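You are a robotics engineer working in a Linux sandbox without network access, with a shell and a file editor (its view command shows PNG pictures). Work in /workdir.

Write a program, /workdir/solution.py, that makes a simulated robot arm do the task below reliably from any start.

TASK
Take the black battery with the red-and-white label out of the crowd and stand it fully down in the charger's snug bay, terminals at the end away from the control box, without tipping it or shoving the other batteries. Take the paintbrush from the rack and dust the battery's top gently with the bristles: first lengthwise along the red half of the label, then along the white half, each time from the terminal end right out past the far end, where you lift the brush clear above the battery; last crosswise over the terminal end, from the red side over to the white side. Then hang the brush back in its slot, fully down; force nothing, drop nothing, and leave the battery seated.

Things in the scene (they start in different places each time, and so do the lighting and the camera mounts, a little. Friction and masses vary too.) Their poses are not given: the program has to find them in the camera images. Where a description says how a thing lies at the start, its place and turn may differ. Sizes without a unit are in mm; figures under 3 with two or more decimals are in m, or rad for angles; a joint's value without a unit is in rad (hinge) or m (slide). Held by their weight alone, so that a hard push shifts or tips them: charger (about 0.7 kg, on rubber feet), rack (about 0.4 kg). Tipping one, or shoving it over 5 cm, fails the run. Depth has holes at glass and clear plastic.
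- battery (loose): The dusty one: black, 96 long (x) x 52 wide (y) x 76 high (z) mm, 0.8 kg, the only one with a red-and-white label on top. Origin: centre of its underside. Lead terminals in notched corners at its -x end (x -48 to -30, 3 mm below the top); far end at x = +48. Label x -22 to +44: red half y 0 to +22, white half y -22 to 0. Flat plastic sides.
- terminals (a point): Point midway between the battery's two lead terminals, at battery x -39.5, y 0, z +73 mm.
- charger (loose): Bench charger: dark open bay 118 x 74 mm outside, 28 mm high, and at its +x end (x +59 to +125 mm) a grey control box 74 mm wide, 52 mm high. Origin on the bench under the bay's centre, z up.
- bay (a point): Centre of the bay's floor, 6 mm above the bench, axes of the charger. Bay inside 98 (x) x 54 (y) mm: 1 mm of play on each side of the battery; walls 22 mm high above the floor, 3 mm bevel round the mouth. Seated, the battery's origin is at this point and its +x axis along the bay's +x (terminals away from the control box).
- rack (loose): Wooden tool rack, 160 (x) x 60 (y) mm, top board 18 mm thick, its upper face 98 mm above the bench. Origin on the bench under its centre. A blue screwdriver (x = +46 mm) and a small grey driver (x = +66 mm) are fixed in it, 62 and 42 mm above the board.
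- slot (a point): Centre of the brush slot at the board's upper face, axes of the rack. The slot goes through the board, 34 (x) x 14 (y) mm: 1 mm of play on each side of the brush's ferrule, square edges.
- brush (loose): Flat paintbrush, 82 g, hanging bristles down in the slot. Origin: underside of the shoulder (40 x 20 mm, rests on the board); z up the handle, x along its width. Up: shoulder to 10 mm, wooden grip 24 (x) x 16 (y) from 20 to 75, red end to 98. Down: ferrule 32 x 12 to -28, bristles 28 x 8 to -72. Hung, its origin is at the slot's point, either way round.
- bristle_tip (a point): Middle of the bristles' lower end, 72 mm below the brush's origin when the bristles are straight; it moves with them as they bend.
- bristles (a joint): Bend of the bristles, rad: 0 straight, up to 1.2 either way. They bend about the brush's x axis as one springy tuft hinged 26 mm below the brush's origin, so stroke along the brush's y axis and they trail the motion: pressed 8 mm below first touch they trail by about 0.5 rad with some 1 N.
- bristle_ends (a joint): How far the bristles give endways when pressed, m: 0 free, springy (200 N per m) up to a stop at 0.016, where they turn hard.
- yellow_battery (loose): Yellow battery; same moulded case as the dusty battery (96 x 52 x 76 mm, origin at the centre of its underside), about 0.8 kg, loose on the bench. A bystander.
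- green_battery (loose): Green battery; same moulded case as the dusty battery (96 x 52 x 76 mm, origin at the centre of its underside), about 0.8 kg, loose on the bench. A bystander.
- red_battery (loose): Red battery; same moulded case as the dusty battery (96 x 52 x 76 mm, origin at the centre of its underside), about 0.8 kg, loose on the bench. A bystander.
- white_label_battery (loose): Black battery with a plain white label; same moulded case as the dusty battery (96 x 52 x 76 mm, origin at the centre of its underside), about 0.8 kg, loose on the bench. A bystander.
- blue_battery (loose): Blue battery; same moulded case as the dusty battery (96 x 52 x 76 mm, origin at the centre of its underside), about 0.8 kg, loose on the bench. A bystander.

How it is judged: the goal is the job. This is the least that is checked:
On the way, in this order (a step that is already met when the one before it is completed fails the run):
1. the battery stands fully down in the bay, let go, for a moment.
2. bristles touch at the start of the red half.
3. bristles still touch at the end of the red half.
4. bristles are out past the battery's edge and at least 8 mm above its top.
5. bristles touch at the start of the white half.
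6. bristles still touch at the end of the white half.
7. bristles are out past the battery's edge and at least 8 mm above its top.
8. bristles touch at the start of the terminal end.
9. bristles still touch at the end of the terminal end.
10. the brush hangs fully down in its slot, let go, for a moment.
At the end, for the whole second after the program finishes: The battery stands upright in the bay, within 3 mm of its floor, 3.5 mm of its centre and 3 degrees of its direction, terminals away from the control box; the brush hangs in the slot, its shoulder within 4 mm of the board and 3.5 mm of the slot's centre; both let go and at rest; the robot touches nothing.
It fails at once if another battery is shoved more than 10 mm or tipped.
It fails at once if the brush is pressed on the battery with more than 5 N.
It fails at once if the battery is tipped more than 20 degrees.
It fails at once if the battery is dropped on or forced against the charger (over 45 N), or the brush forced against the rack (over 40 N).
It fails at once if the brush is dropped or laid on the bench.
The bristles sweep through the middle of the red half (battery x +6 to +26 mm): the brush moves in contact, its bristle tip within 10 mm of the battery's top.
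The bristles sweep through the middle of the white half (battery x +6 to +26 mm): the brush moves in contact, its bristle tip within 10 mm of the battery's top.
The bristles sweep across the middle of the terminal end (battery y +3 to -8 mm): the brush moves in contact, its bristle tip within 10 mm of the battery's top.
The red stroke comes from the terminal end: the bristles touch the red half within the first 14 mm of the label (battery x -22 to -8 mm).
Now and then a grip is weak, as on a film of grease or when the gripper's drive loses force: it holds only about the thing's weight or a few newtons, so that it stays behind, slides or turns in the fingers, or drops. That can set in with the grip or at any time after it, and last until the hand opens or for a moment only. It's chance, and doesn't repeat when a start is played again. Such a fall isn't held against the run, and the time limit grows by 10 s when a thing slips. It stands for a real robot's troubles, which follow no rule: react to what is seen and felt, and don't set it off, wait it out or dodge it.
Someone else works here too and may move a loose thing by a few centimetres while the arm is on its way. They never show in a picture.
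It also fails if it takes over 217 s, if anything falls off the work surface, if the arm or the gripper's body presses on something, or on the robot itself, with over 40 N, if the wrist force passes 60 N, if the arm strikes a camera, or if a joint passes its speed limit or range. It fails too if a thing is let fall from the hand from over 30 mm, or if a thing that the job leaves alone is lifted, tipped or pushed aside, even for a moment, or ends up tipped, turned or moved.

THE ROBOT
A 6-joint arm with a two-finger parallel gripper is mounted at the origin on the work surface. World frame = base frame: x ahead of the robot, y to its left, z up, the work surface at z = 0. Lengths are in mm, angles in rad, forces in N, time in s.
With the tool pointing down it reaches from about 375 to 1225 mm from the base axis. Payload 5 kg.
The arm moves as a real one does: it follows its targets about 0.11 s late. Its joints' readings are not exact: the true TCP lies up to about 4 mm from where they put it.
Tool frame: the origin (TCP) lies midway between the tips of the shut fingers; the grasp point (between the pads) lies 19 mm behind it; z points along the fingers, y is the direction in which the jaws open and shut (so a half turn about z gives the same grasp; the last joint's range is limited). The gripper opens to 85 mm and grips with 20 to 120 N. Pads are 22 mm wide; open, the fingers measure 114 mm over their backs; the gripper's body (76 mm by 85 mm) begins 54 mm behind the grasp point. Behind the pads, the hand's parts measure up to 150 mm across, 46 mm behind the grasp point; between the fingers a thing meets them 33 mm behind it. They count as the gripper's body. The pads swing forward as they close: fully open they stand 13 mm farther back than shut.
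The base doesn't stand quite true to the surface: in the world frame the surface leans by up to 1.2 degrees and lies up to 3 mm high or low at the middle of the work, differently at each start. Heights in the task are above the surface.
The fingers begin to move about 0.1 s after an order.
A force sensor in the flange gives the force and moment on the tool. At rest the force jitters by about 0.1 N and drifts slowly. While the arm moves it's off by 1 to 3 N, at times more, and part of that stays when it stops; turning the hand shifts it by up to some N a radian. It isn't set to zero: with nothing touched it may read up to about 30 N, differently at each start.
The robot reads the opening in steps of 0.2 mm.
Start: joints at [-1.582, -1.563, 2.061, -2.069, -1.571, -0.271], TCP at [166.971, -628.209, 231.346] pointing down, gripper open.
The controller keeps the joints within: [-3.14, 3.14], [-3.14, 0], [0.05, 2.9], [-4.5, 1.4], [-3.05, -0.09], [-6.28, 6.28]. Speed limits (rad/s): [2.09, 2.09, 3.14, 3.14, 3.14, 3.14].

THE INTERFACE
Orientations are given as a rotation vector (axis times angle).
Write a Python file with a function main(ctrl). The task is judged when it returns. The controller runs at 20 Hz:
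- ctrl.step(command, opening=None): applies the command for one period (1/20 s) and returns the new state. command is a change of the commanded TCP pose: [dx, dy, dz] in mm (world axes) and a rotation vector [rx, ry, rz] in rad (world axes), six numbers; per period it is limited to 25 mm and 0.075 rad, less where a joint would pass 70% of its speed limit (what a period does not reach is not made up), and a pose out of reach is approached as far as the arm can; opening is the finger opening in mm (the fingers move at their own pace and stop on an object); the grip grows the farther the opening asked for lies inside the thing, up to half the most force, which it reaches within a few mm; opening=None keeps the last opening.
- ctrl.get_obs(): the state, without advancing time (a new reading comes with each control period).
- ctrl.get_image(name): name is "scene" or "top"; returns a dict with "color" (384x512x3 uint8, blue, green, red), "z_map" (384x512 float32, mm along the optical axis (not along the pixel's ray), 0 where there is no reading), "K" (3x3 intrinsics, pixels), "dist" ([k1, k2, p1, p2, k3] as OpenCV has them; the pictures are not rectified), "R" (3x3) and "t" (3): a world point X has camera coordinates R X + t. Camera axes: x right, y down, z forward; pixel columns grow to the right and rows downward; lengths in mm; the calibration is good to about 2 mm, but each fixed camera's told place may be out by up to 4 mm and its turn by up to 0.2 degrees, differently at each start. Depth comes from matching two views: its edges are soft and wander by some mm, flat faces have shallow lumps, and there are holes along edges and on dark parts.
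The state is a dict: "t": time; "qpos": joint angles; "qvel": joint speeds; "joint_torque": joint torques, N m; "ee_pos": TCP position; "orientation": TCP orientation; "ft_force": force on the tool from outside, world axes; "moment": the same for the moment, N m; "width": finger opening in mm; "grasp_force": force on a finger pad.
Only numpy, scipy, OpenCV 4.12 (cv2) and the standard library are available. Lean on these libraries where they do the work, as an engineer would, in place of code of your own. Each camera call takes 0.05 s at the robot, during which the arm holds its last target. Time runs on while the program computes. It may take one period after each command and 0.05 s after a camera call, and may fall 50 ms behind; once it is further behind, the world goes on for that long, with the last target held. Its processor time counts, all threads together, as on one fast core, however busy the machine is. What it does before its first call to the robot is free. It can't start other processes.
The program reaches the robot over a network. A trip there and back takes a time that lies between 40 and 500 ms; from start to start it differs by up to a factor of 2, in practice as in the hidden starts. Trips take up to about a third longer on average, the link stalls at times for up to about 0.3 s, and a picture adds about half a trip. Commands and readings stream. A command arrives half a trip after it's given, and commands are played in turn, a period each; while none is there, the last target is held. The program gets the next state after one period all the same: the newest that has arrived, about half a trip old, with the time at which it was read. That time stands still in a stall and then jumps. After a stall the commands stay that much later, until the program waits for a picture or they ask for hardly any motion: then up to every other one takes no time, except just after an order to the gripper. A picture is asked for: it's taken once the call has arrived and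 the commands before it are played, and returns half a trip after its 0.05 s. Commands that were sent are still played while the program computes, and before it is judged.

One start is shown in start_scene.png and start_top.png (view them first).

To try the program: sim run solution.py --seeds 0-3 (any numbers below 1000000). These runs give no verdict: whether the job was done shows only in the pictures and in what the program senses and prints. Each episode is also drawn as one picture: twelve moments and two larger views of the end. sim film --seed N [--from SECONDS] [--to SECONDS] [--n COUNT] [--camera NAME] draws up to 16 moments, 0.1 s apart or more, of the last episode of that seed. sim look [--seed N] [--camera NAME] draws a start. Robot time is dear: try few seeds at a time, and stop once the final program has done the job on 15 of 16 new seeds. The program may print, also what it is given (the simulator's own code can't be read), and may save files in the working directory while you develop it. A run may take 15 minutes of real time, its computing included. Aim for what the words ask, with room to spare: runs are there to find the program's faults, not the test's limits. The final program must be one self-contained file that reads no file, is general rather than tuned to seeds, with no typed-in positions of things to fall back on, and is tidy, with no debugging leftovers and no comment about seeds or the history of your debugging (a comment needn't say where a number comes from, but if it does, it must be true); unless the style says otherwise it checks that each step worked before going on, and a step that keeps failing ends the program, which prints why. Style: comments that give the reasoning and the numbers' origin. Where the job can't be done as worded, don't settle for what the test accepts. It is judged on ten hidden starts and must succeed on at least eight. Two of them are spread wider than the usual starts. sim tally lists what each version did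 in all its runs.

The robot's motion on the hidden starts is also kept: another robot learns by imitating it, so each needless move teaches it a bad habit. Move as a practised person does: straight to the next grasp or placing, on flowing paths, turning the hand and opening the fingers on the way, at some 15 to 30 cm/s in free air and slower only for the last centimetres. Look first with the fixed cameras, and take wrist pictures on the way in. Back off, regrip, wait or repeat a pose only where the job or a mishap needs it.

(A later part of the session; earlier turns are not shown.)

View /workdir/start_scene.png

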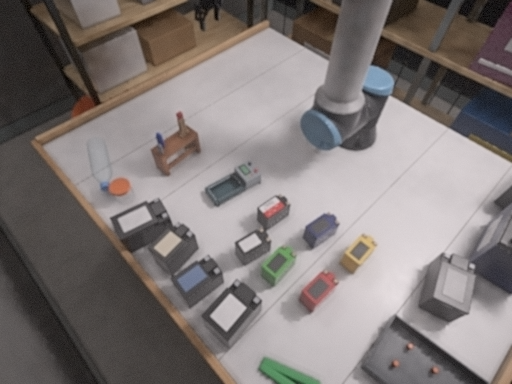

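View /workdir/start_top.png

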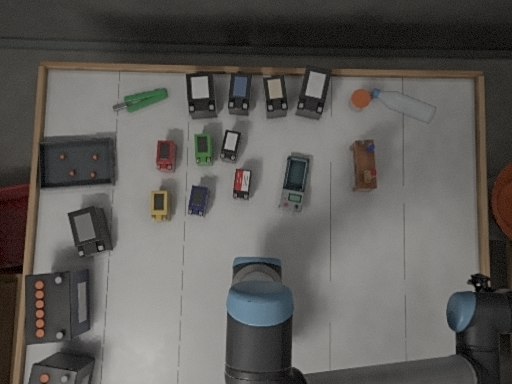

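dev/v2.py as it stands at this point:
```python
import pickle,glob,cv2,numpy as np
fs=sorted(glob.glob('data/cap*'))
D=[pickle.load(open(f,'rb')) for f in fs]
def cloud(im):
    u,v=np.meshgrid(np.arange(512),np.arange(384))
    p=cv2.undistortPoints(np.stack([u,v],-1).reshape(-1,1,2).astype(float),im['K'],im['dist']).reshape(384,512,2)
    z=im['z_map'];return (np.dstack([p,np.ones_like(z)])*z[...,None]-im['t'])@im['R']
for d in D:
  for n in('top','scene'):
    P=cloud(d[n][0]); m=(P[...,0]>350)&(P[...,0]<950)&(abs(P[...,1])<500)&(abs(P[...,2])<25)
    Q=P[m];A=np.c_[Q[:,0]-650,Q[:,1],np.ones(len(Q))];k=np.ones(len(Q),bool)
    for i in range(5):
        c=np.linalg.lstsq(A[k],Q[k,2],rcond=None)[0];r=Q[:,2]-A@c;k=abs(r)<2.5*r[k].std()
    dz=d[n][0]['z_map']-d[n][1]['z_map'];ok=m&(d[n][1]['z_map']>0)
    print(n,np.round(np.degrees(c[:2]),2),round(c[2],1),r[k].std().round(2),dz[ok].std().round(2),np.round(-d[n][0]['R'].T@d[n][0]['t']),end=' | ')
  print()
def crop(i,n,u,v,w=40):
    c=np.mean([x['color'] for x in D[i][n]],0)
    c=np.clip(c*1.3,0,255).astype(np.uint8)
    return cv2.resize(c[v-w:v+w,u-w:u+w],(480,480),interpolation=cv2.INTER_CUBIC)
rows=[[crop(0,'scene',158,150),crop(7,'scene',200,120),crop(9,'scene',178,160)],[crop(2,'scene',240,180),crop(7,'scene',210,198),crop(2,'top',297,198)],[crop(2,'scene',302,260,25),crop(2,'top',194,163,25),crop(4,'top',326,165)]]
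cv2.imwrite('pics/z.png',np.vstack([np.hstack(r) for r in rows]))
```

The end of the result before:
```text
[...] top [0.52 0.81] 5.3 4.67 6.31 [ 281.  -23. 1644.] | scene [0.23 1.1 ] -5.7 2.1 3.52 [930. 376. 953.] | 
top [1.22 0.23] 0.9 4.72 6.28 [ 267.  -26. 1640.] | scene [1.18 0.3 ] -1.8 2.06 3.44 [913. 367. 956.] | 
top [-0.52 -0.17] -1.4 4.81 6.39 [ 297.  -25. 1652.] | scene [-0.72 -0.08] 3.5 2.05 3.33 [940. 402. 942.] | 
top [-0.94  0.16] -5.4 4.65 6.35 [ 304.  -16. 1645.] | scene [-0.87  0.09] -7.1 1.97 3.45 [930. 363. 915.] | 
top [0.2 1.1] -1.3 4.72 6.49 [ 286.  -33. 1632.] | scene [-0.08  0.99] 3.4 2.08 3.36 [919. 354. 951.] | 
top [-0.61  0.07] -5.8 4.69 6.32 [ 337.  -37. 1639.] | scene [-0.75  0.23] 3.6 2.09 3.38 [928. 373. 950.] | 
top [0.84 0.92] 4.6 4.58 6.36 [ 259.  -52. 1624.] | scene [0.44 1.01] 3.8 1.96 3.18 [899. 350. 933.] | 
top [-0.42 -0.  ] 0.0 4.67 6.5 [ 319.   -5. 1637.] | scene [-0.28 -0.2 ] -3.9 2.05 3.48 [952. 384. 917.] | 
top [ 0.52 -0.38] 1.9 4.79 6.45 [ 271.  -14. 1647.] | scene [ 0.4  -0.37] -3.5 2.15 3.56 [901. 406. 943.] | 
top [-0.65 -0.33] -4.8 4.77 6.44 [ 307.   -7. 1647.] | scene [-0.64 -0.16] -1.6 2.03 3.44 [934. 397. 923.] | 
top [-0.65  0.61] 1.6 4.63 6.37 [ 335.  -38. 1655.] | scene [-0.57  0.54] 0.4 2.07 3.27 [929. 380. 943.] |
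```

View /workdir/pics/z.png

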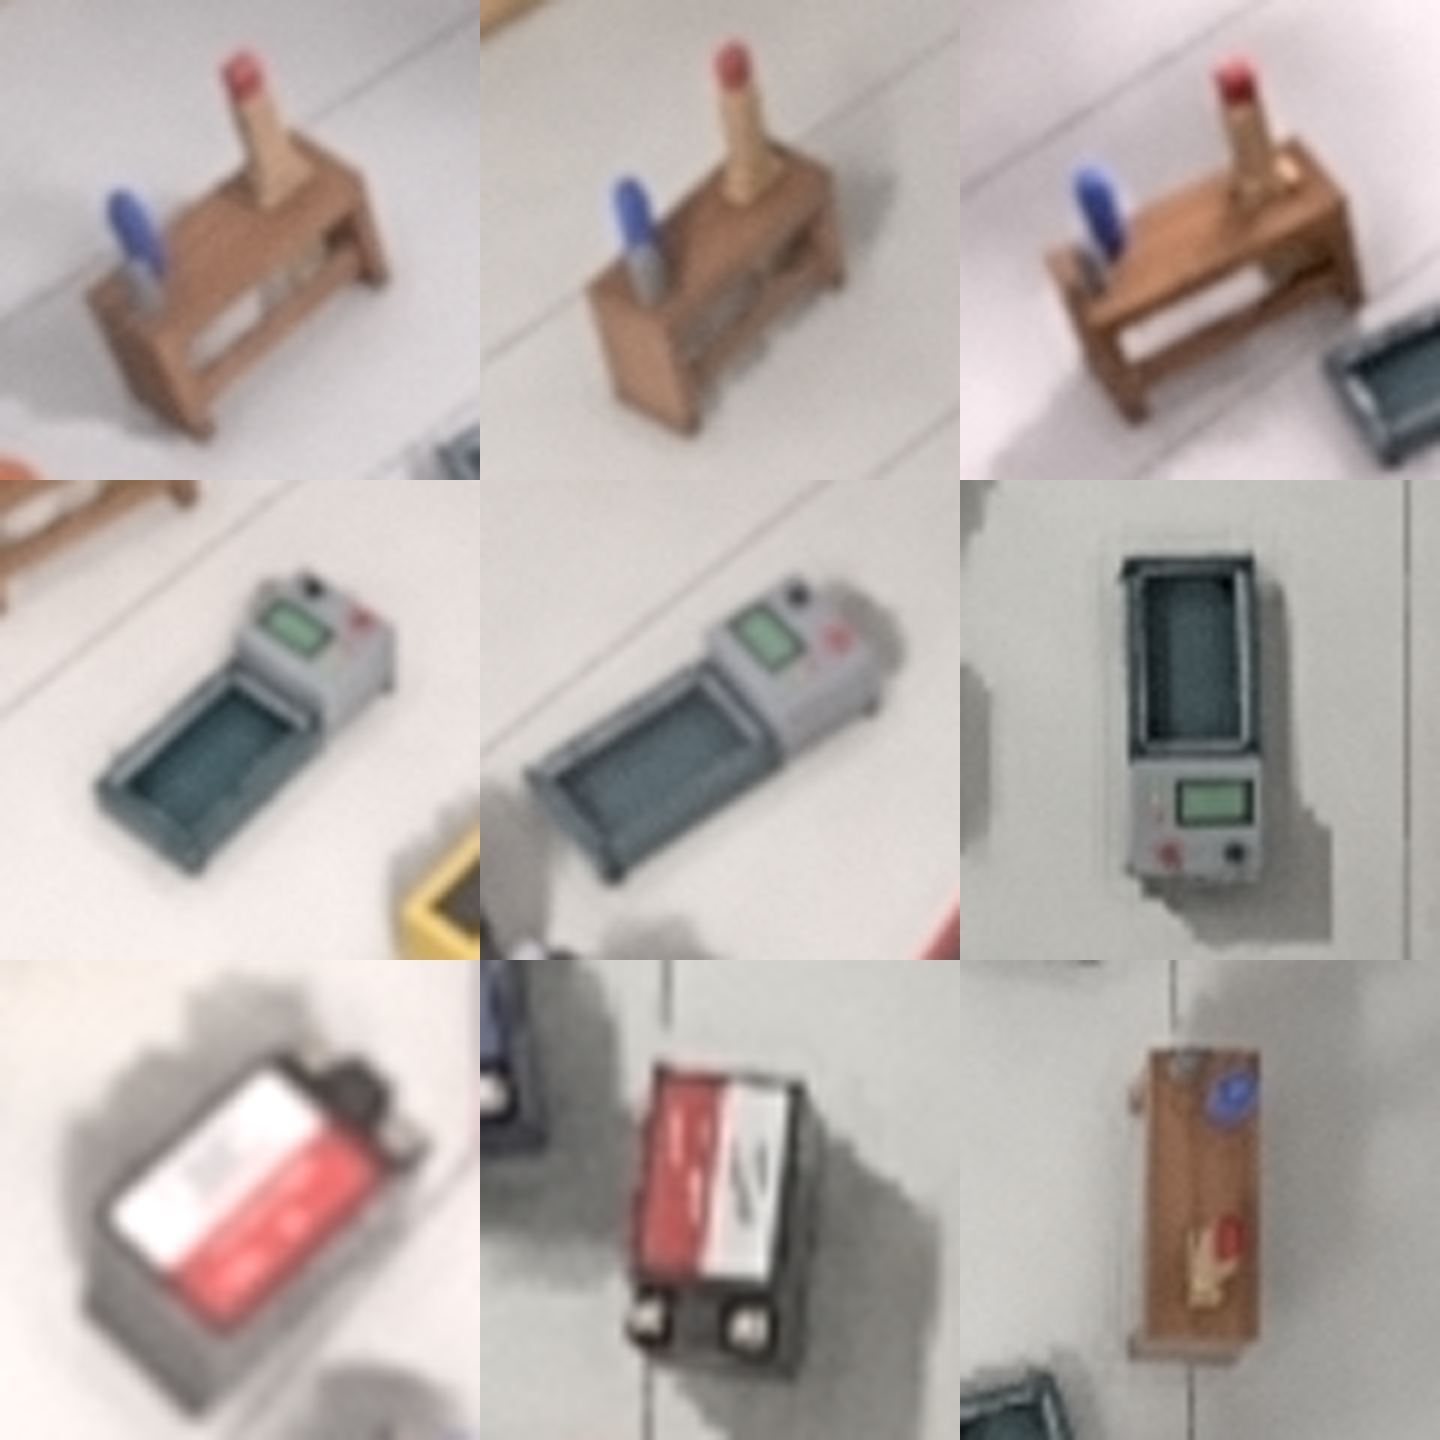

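```bash
cd /workdir; cat > dev/vis.py <<'E'
import numpy as np, cv2
from scipy.spatial.transform import Rotation as Rot
cv2.setNumThreads(1)

def rz(a):
    c, s = np.cos(a), np.sin(a)
    return np.array([[c, -s, 0], [s, c, 0], [0, 0, 1.0]])
def wrap(a, period=2*np.pi):
    return (a + period/2) % period - period/2
MID=np.array([650.,0,0])
def bench_frame(plane):
    n=np.array([-plane[0],-plane[1],1.0]);n/=np.linalg.norm(n)
    R=Rot.from_rotvec(np.cross([0,0,1],n)).as_matrix()
    return R, MID+[0,0,plane[2]]-R@MID

class Camera:
    def __init__(self,im):
        self.K,self.dist=im['K'],im['dist']
        h,w=im['z_map'].shape
        uv=np.stack(np.meshgrid(np.arange(w),np.arange(h)),-1).astype(np.float32)
        xy=cv2.undistortPoints(uv.reshape(-1,1,2),self.K,self.dist).reshape(h,w,2)
        rays=np.dstack([xy,np.ones((h,w),np.float32)])
        P=((rays*im['z_map'][...,None])[::2,::2].reshape(-1,3)-im['t'])@im['R']
        P=P[(abs(P[:,0]-MID[0])<300)&(abs(P[:,1])<550)&(abs(P[:,2])<30)]
        A=np.c_[P[:,:2]-MID[:2],np.ones(len(P))];k=np.ones(len(P),bool)
        for _ in range(6):
            self.plane=np.linalg.lstsq(A[k],P[k,2],rcond=None)[0];r=P[:,2]-A@self.plane;k=abs(r)<2.5*r[k].std()
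        Rb,tb=bench_frame(self.plane)
        self.R,self.t=im['R']@Rb,im['R']@tb+im['t']
        self.eye=-self.R.T@self.t
        self.rays=(rays@self.R).astype(np.float32)
        self.load(im)
    def load(self,im):
        self.color=im['color'].astype(np.float32);self.z=im['z_map']
        self.P=self.rays*self.z[...,None]+self.eye.astype(np.float32)
        self.h=np.where(self.z>0,self.P[...,2],np.nan)
    def project(self,X):
        c=X@self.R.T+self.t
        xy=c[...,:2]/c[...,2:]
        r2=(xy**2).sum(-1,keepdims=True)
        k=self.dist
        xy=xy*(1+r2*(k[0]+r2*(k[1]+r2*k[4])))
        return xy*[self.K[0,0],self.K[1,1]]+self.K[:2,2]
    def ortho(self,pose,z,xr,yr,res):
        X,Y=np.meshgrid(np.arange(*xr,res),np.arange(*yr,res))
        P=np.dstack([X,Y,np.full_like(X,z,dtype=float)])@rz(pose[2]).T+[pose[0],pose[1],0]
        return cv2.remap(self.color,self.project(P).astype(np.float32),None,cv2.INTER_CUBIC)

def rect(x0,x1,y0,y1,z): return np.array([[x0,y0,z],[x1,y0,z],[x1,y1,z],[x0,y1,z]],float)
def walls(lo,hi): return [np.array([lo[i],lo[(i+1)%len(lo)],hi[(i+1)%len(lo)],hi[i]]) for i in range(len(lo))]
def box(x0,x1,y0,y1,z0,z1):
    top=rect(x0,x1,y0,y1,z1)
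    return walls(rect(x0,x1,y0,y1,z0),top)+[top]
def disc(x,y,r,z):
    a=np.arange(8)*np.pi/4
    return np.c_[x+r*np.cos(a),y+r*np.sin(a),np.full(8,z)]
def inward(fs): return [f[::-1] for f in fs]

BATTERY=box(-48,48,-26,26,0,66)[:4]+[rect(-48,-30,-26,26,66)]+box(-48,-30,-9,9,66,76)+box(-30,48,-26,26,66,76)+[rect(-22,44,0,22,76),rect(-22,44,-22,0,76)]
CHARGER=([rect(-49,49,-27,27,6)]+inward(walls(rect(-49,49,-27,27,6),rect(-49,49,-27,27,25)))+box(-59,59,-37,37,0,28)[:4]
  +inward(walls(rect(-49,49,-27,27,25),rect(-52,52,-30,30,28)))+walls(rect(-59,59,-37,37,28),rect(-52,52,-30,30,28)))
CHARGER=CHARGER+walls(rect(59,125,-37,37,0),rect(59,125,-37,37,52))[:3]+[walls(rect(59,125,-37,37,28),rect(59,125,-37,37,52))[3],rect(59,125,-37,37,52)]
RACK=box(-80,-68,-30,30,0,80)[:4]+box(68,80,-30,30,0,80)[:4]+box(-80,80,-30,30,80,98)

SS=6
def fit(cam,faces,pose,z=0.,iters=4,sigma=0.8,dbg=None):
    pose=np.array(pose,float)
    normals=np.array([np.cross(f[1]-f[0],f[2]-f[1]) for f in faces]);first=np.array([f[0] for f in faces])
    V=np.vstack(faces);cuts=np.cumsum([len(f) for f in faces])[:-1]
    for it in range(iters):
        R=rz(pose[2]);o=np.array([pose[0],pose[1],z])
        eye=(cam.eye-o)@R
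        front=np.flatnonzero(((eye-first)*normals).sum(1)>0)
        uv=cam.project(V@R.T+o)
        lo=np.maximum(np.floor(uv.min(0)).astype(int)-6,0);hi=np.minimum(np.ceil(uv.max(0)).astype(int)+7,[512,384])
        w,h=hi-lo
        lab=np.zeros((h*SS,w*SS),np.uint8)
        polys=np.split(np.round(((uv-lo+.5)*SS-.5)*16).astype(np.int32),cuts)
        for j,i in enumerate(front): cv2.fillConvexPoly(lab,polys[i],j+1,cv2.LINE_8,4)
        n=len(front)+1
        cell=(np.arange(h*SS)//SS)[:,None]*w+np.arange(w*SS)//SS
        cov=np.bincount((cell*n+lab).ravel(),minlength=h*w*n).reshape(h,w,n).astype(np.float32)/SS**2
        cov=cv2.GaussianBlur(cov,(0,0),sigma)
        win=np.s_[lo[1]:hi[1],lo[0]:hi[0]]
        I=cam.color[win];rays=cam.rays[win]
        zf=np.r_[0,[faces[i][:,2].mean()+z for i in front]];zt=np.r_[0,[faces[i][:,2].max()+z for i in front]]
        ztop=cv2.dilate(zt[lab[SS//2::SS,SS//2::SS]].astype(np.float32),np.ones((5,5)))
        hidden=cv2.dilate((cam.h[win]>ztop+18).astype(np.uint8),np.ones((3,3)))>0
        bgm=((cov[...,0]>.97)&~hidden).astype(np.float32)
        bg=cv2.GaussianBlur(I*bgm[...,None],(0,0),1.5)/(cv2.GaussianBlur(bgm,(0,0),1.5)[...,None]+1e-6)
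        use=(cov[...,0]<.97)&~hidden
        A=cov[use][:,1:];b=(I-cov[...,:1]*bg)[use]
        wgt=np.ones(len(A),np.float32)
        zz=(cov[...,1:]@zf[1:]/(1-cov[...,0]+1e-6))[use]
        X=cam.eye+rays[use]*((zz-cam.eye[2])/rays[use][:,2])[:,None]
        u0=cam.project(X)
        dX=[np.array([1,0,0.]),np.array([0,1,0.]),np.c_[pose[1]-X[:,1],X[:,0]-pose[0],0*zz]/100]
        M=np.stack([cam.project(X+d)-u0 for d in dX],-1)
        gx=cv2.Sobel(cov,-1,1,0,ksize=1)[use]/2;gy=cv2.Sobel(cov,-1,0,1,ksize=1)[use]/2
        for k in range(2):
            Aw=A*wgt[:,None]
            G=np.linalg.inv(Aw.T@A+.05*np.eye(n-1))
            C=G@(Aw.T@b+.05*I[use].mean(0))
            r=b-A@C
            wgt=1/(1+(r**2).mean(1)/12**2)
        Sx=gx[:,1:]@C+gx[:,:1]*bg[use];Sy=gy[:,1:]@C+gy[:,:1]*bg[use]
        J=-(Sx[...,None]*M[:,None,0]+Sy[...,None]*M[:,None,1])
        Aw=A*wgt[:,None]
        J=J-(A@(np.linalg.inv(Aw.T@A+.05*np.eye(n-1))@(Aw.T@J.reshape(len(A),9)))).reshape(J.shape)
        J=J.reshape(-1,3);Jw=J*np.repeat(wgt,3)[:,None]
        H=Jw.T@J
        d=np.linalg.solve(H+np.eye(3),Jw.T@r.ravel())
        pose+=d*[1,1,.01]
        if abs(d).max()<.08:break
    if dbg is not None:
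        S=I.copy();S[use]=A@C+(cov[...,:1]*bg)[use];S[hidden]=(255,0,255);dbg.append((I,S))
    return pose,np.sqrt((r**2).mean()),it,np.sqrt(np.diag(np.linalg.inv(H)))*12

def blobs(mask,minpx):
    n,lab,st,_=cv2.connectedComponentsWithStats(mask.astype(np.uint8))
    return [lab==i for i in range(1,n) if st[i,4]>=minpx]
def onplane(cam,m,z):
    r=cam.rays[m];return (cam.eye+r*((z-cam.eye[2])/r[:,2:]))[:,:2]
def coarse(cam):
    B,G,Rr=np.moveaxis(cam.color,-1,0);h=cv2.medianBlur(np.nan_to_num(cam.h).astype(np.float32),3)
    area=(cam.P[...,0]>400)&(cam.P[...,0]<950)&(abs(cam.P[...,1])<650)
    red=(Rr>1.5*G)&(Rr>1.5*B)&(abs(h-76)<15)&area
    white=(np.minimum(B,G)>.8*Rr)&(G>95)&(h>62)
    best=max(blobs(red,30),key=lambda m:(white&(cv2.dilate(m.astype(np.uint8),np.ones((9,9)))>0)).sum())
    w=onplane(cam,white&(cv2.dilate(best.astype(np.uint8),np.ones((11,11)))>0),76).mean(0);q=onplane(cam,best,76)
    e=np.linalg.eigh(np.cov(q.T))[1][:,0];e*=np.sign(e@(q.mean(0)-w));yaw=np.arctan2(e[1],e[0])-np.pi/2
    bat=np.r_[q.mean(0)-(rz(yaw)@[11,11,0])[:2],yaw]
    brown=(Rr>1.2*G)&(G>1.1*B)&(Rr<1.9*G)&(h>85)&area
    q=onplane(cam,max(blobs(brown,100),key=np.sum),98);(c,s,a)=cv2.minAreaRect(q.astype(np.float32))
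    rack=np.r_[c,wrap(np.radians(a if s[0]>s[1] else a+90),np.pi)]
    m=max(blobs(cv2.morphologyEx(((abs(h-52)<9)&area&(abs(cam.P[...,1])<350)).astype(np.uint8),cv2.MORPH_OPEN,np.ones((5,5))),100),key=np.sum)
    c=onplane(cam,m,52).mean(0)
    ys=np.radians(np.arange(0,360,2));sc=[]
    rim=np.array([[x,y,28] for x in range(-145,-40,6) for y in(-32,32)],float)
    for y in ys:
        uv=np.clip(np.round(cam.project(rim@rz(y).T+[*c,0])).astype(int),0,[511,383]);sc.append((abs(h[uv[:,1],uv[:,0]]-25)<10).sum()-G[uv[:,1],uv[:,0]].mean()/10)
    y=ys[np.argmax(sc)]
    return bat,np.r_[c-92*rz(y)[:2,0],y],rack
E
cat > dev/t1.py <<'E'
import sys;sys.path.insert(0,'dev')
from vis import *
import pickle,glob,time
np.set_printoptions(precision=1,suppress=True,linewidth=200)
D=[pickle.load(open(f,'rb')) for f in sorted(glob.glob('data/cap*'))]
res=[];orth=[[],[],[],[]];tiles=[]
for d in D:
    cams=[Camera(d[n][0]) for n in('top','scene')]
    g=coarse(cams[0]);row=[];s=''
    for k,(m,p) in enumerate(zip((BATTERY,CHARGER,RACK),g)):
        db=[];t=time.process_time()
        a=fit(cams[0],m,p,iters=12,sigma=.5,dbg=db);b=fit(cams[1],m,a[0],iters=15,sigma=.9,dbg=db)
        s+=f"{a[0]*[1,1,57.3]} d{(b[0]-a[0])*[1,1,57.3]} r{a[1]:.0f},{b[1]:.0f} i{a[2]},{b[2]} {time.process_time()-t:.2f}| "
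        row.append((a[0],b[0]))
        if len(res)<3:tiles.append(np.hstack([cv2.resize(x,None,fx=4,fy=4,interpolation=0)[:280,:280] if 0 else cv2.resize(x,(280,280),interpolation=0) for y in db for x in y]))
        if k==0:orth[0].append(cams[0].ortho(a[0],76,(-110,140),(-50,50),.25))
        if k==1:orth[1].append(cams[0].ortho(a[0],52,(-110,140),(-50,50),.25))
        if k==2:orth[2].append(cams[0].ortho(a[0],98,(-110,140),(-50,50),.25))
        if k==2:
            X,Z=np.meshgrid(np.arange(-110,140,.25),np.arange(210,-10,-.5))
            orth[3].append(cv2.remap(cams[1].color,cams[1].project(np.dstack([X,0*X,Z])@rz(b[0][2]).T+[*b[0][:2],0]).astype(np.float32),None,cv2.INTER_CUBIC))
    print(s);res.append(row)
pickle.dump(res,open('data/res.pk','wb'))
cv2.imwrite('pics/z.png',np.vstack([np.mean(o,0) for o in orth])*1.4)
cv2.imwrite('pics/z2.png',np.vstack(tiles[:6])*1.3)
E
OMP_NUM_THREADS=1 python3 dev/t1.py
```

View /workdir/pics/z.png

View /workdir/pics/z2.png

```text
[569.1 438.4  -1.9] d[-5.4 -2.  -1. ] r13,11 i4,9 0.06| [ 549.5 -173.   166.4] d[-4.8  0.7 -0.8] r14,8 i3,5 0.05| [ 606.2 -370.5    6. ] d[-5.7 -2.7  1.3] r11,8 i11,12 0.09| 
Traceback (most recent call last):
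  File "/workdir/dev/t1.py", line 9, in <module>
    g=coarse(cams[0]);row=[];s=''
  File "/workdir/dev/vis.py", line 136, in coarse
    m=max(blobs(cv2.morphologyEx(((abs(h-52)<9)&area&(abs(cam.P[...,1])<350)).astype(np.uint8),cv2.MORPH_OPEN,np.ones((5,5))),100),key=np.sum)
ValueError: max() iterable argument is empty
```

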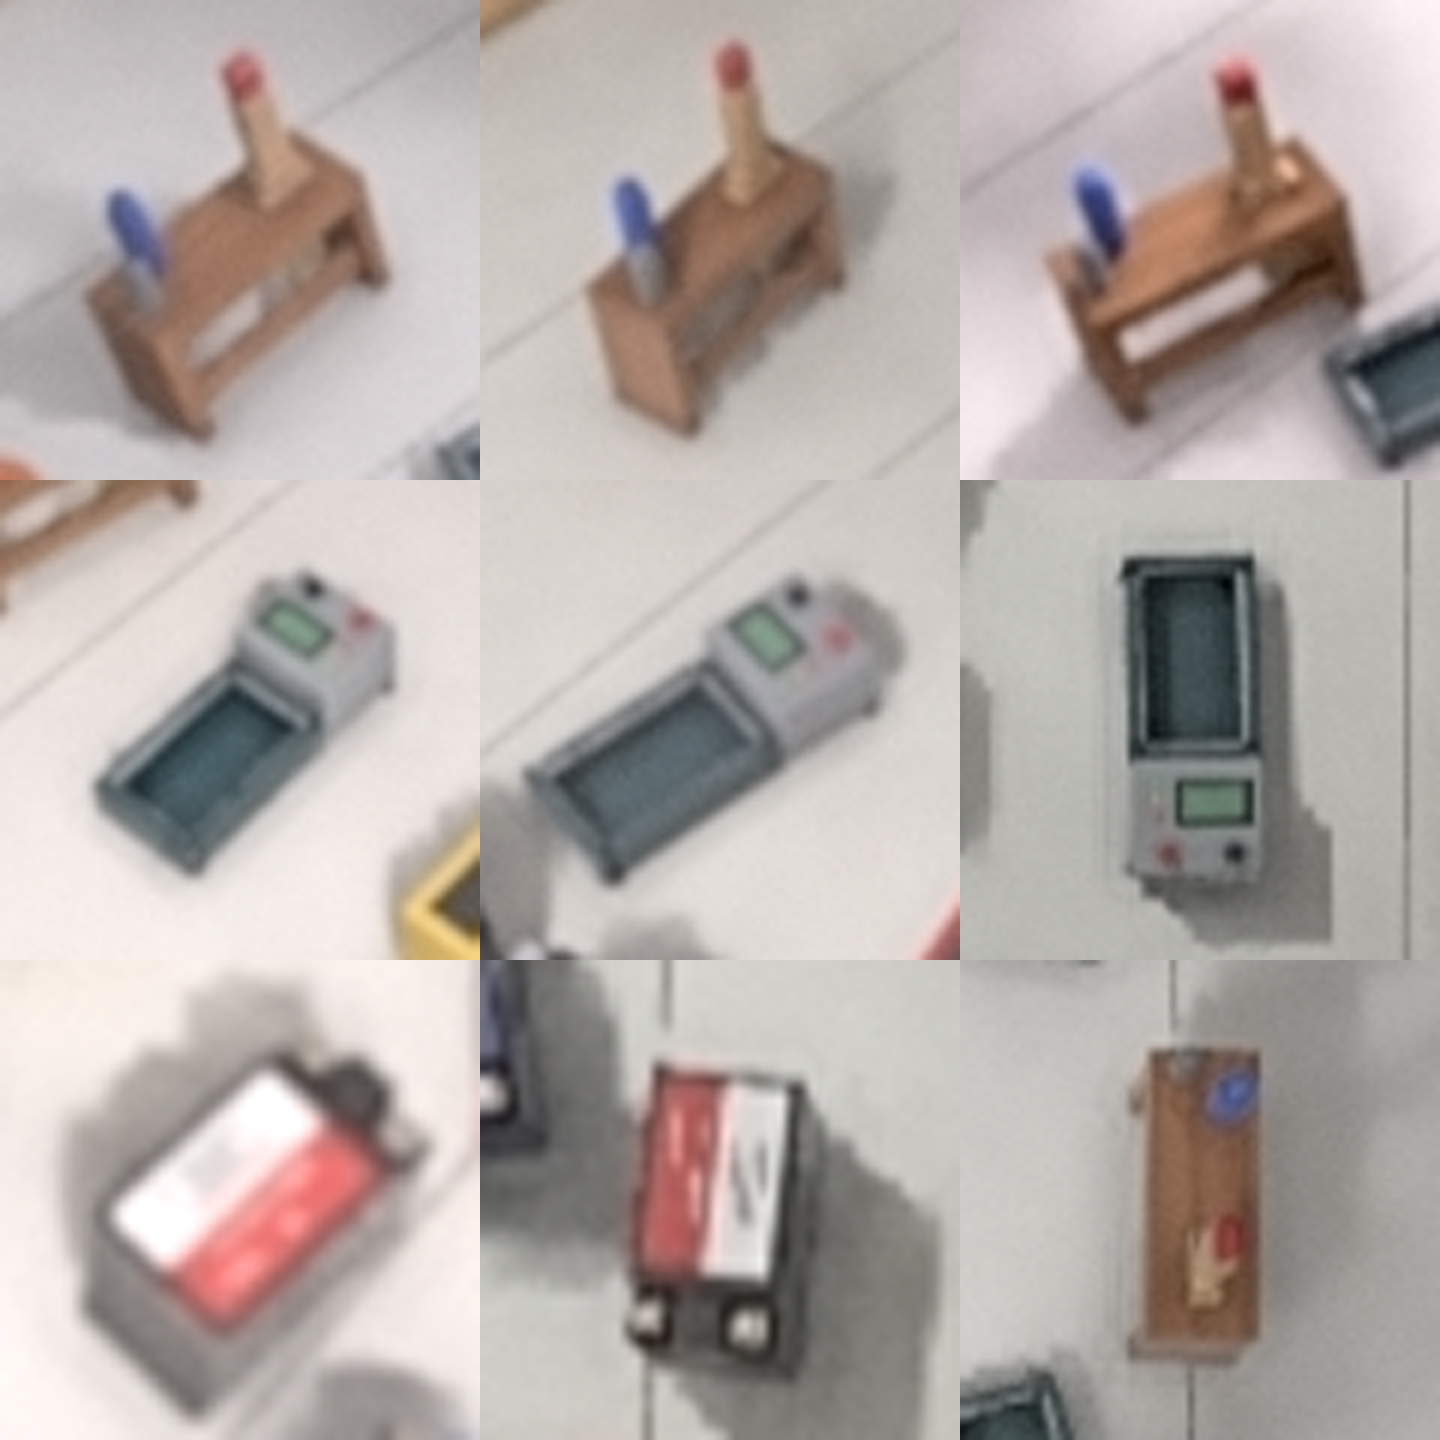

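```text
The path /workdir/pics/z2.png does not exist. Please provide a valid path.
```

```bash
cd /workdir; cat > dev/t2.py <<'E'
import sys;sys.path.insert(0,'dev')
from vis import *
import pickle,glob
D=[pickle.load(open(f,'rb')) for f in sorted(glob.glob('data/cap*'))]
T=[]
for i in (1,2,3):
  r=[]
  for n,k in(('top',0),('top',1),('scene',0)):
    c=Camera(D[i][n][k]);h=cv2.applyColorMap(np.clip((np.nan_to_num(c.h)+20)*1.8,0,255).astype(np.uint8),cv2.COLORMAP_TURBO);h[c.z==0]=0;r.append(h)
  T.append(np.hstack(r))
cv2.imwrite('pics/z.png',np.vstack(T))
c=Camera(D[1]['top'][0]);np.set_printoptions(precision=0,linewidth=200,suppress=True);print(c.h[215:242:2,224:254:2])
E
python3 dev/t2.py
```

View /workdir/pics/z.png

```text
[[-6.  3.  5. 18.  5. 12.  8.  8. 13. 11. 13.  6. 18. 13.  4.]
 [-5.  7. 16. 28. 19. 26. 20. 36. 24. 22. 26. 10. 21. 17.  1.]
 [-2. 22. 43. 44. 40. 44. 52. 51. 46. 40. 42. 37. 20. 14.  7.]
 [16. 34. 50. 44. 53. 49. 48. 54. 43. 51. 52. 52. 41. 10. -7.]
 [ 8. 31. 53. 55. 50. 52. 41. 53. 48. 58. 53. 58. 42.  5.  1.]
 [ 8. 50. 59. 49. 46. 48. 52. 43. 55. 60. 58. 55. 44.  7.  5.]
 [19. 41. 56. 51. 52. 55. 48. 53. 48. 55. 52. 55. 34.  1. -0.]
 [29. 51. 60. 61. 47. 53. 49. 51. 51. 50. 46. 43. 17.  9. -4.]
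 [40. 52. 54. 54. 51. 50. 52. 54. 56. 49. 55. 38. 15. -2.  2.]
 [42. 58. 57. 61. 48. 51. 49. 55. 47. 52. 46. 32. -2. -4. -3.]
 [33. 42. 45. 54. 55. 55. 49. 48. nan 52. 43. nan  1. -5.  0.]
 [ 8. 15. 19. 29. 45. 48. 45. 53. 47. 44. 43. 13. -6. -8.  1.]
 [-6.  7. -1.  7. 19. 12. 20. 15. 14. 18. nan  3. -6. -3. -6.]
 [ 7.  1. -2.  5.  2. -0.  6. -2. -3. -4.  5. -1.  3. -8.  1.]]
```

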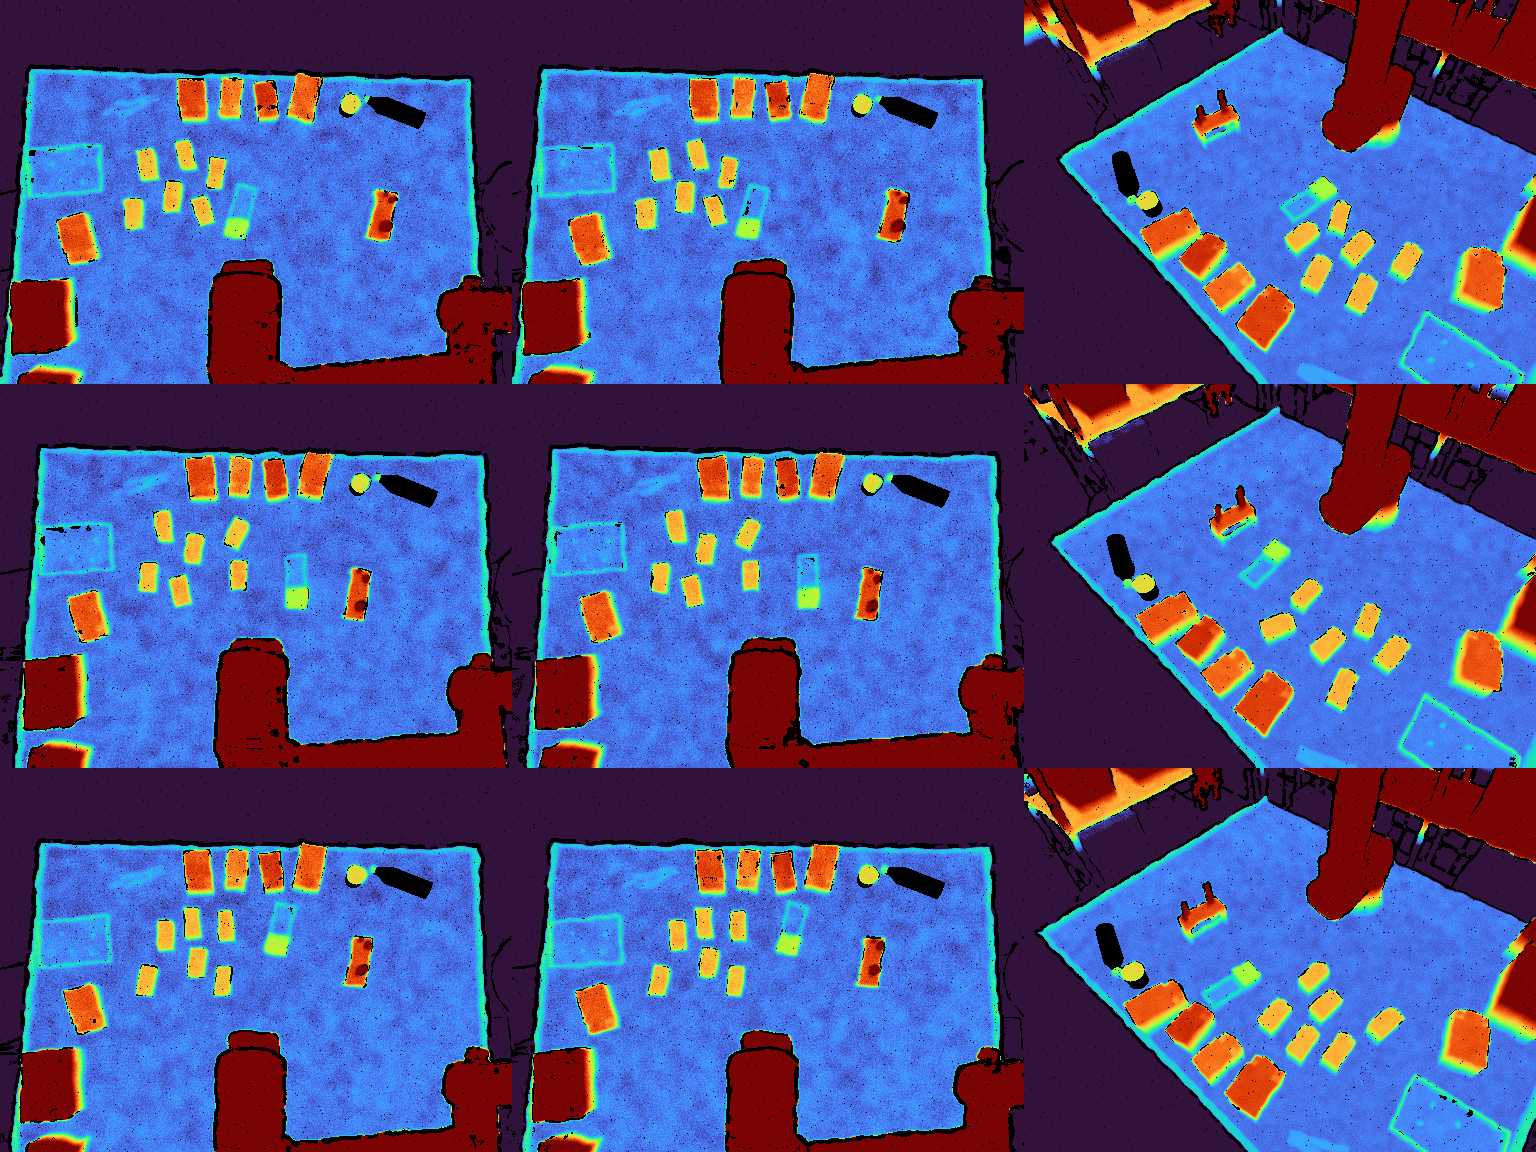

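```bash
cd /workdir; sed -i 's/(cam.P\[...,0\]>400)/(cam.P[...,0]>280)/' dev/vis.py; OMP_NUM_THREADS=1 python3 dev/t1.py
```

View /workdir/pics/z.png

View /workdir/pics/z2.png

```text
[569.1 438.4  -1.9] d[-5.4 -2.  -1. ] r13,11 i3,9 0.05| [ 549.5 -173.   166.4] d[-4.8  0.7 -0.8] r14,8 i3,5 0.05| [ 606.2 -370.5    6. ] d[-5.7 -2.7  1.3] r11,8 i11,12 0.09| 
[562.5 113.   -6.3] d[-7.2  1.7  0.6] r15,12 i3,8 0.05| [467.   21.8 168.1] d[-6.6  2.3 -0.1] r14,12 i3,10 0.08| [ 428.4 -431.9  -13.1] d[-9.7 -1.1 -0.1] r9,9 i4,7 0.05| 
[564.  215.4  -4. ] d[-0.5  2.6 -0.4] r16,10 i4,7 0.04| [ 498.2 -129.9  182.3] d[0.  3.9 0.8] r13,10 i2,4 0.04| [ 424.  -326.2   -9.7] d[0.9 1.7 0.2] r8,10 i3,2 0.03| 
[578.4 302.9   2.2] d[0.6 2.9 1.4] r11,10 i4,4 0.03| [646.1 -91.  167.4] d[5.  3.8 0.1] r14,8 i5,4 0.06| [ 498.3 -341.6   -9.6] d[ 5.3  3.1 -0.7] r9,10 i5,6 0.05| 
[516.   39.   -5.1] d[ 4.6 -7.3  0.1] r16,10 i5,9 0.05| [ 425.4 -138.7  192.8] d[ 4.5 -5.8 -1.2] r12,11 i5,7 0.07| [ 578.4 -239.5   -2.9] d[ 3.8 -7.6  0.4] r8,10 i4,12 0.07| 
[504.4 180.5  -9.7] d[ 3.3 -0.2 -0.8] r15,10 i7,6 0.05| [553.   19.8 174. ] d[ 4.9  0.6 -0.4] r14,12 i4,7 0.06| [ 473.3 -325.9  -12.9] d[ 5.9  1.1 -0.2] r7,10 i3,7 0.04| 
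[527.1 283.4  -1.5] d[4.5 2.3 1.5] r11,9 i4,6 0.04| [ 619.5 -157.8  176.5] d[ 6.   5.5 -0.5] r10,10 i5,6 0.06| [ 431.3 -285.6   -5. ] d[ 3.3  7.5 -1.7] r10,12 i3,8 0.05| 
[572.8 365.7  11.3] d[-0.3  3.2 -0.7] r13,10 i6,4 0.04| [ 625.2 -166.4  172.1] d[-3.2  4.7 -0.5] r14,9 i5,5 0.06| [ 406.7 -395.7    9.5] d[-2.7  3.6  0.4] r13,8 i3,4 0.03| 
[579.7 281.4   2.7] d[ 2.6 -0.3  0.9] r11,10 i6,6 0.04| [482.9 -30.3 188.2] d[ 1.1 -0.   1.1] r13,11 i4,6 0.06| [ 476.7 -308.6   -2.8] d[ 4.  -2.8  0.1] r11,10 i7,6 0.05| 
[637.2  61.9   1.3] d[ 5.3 -0.5 -0.4] r14,10 i4,7 0.04| [ 495.6 -171.4  166.4] d[ 6.4 -3.1 -1.1] r14,11 i3,7 0.06| [ 559.1 -291.4  -10.3] d[ 3.9 -3.6 -0.8] r10,13 i4,9 0.05| 
[478.8 168.9   5.4] d[-4.6  2.9 -0.2] r15,12 i4,7 0.04| [482.6 -19.6 187.7] d[-3.   3.5 -0.5] r15,14 i4,14 0.10| [ 596.3 -272.1   12.3] d[-4.9  6.4  1.6] r9,15 i4,10 0.06| 
[474.3  73.2   9.4] d[3.3 4.  0.1] r13,7 i4,5 0.03| [625.5 -87.7 170. ] d[ 4.7  3.5 -0.6] r11,9 i4,4 0.05| [ 418.6 -416.     9.3] d[3.7 3.3 1.2] r9,8 i8,6 0.05| 
[ WARN:0@10.385] global loadsave.cpp:1063 imwrite_ Unsupported depth image for selected encoder is fallbacked to CV_8U.
```

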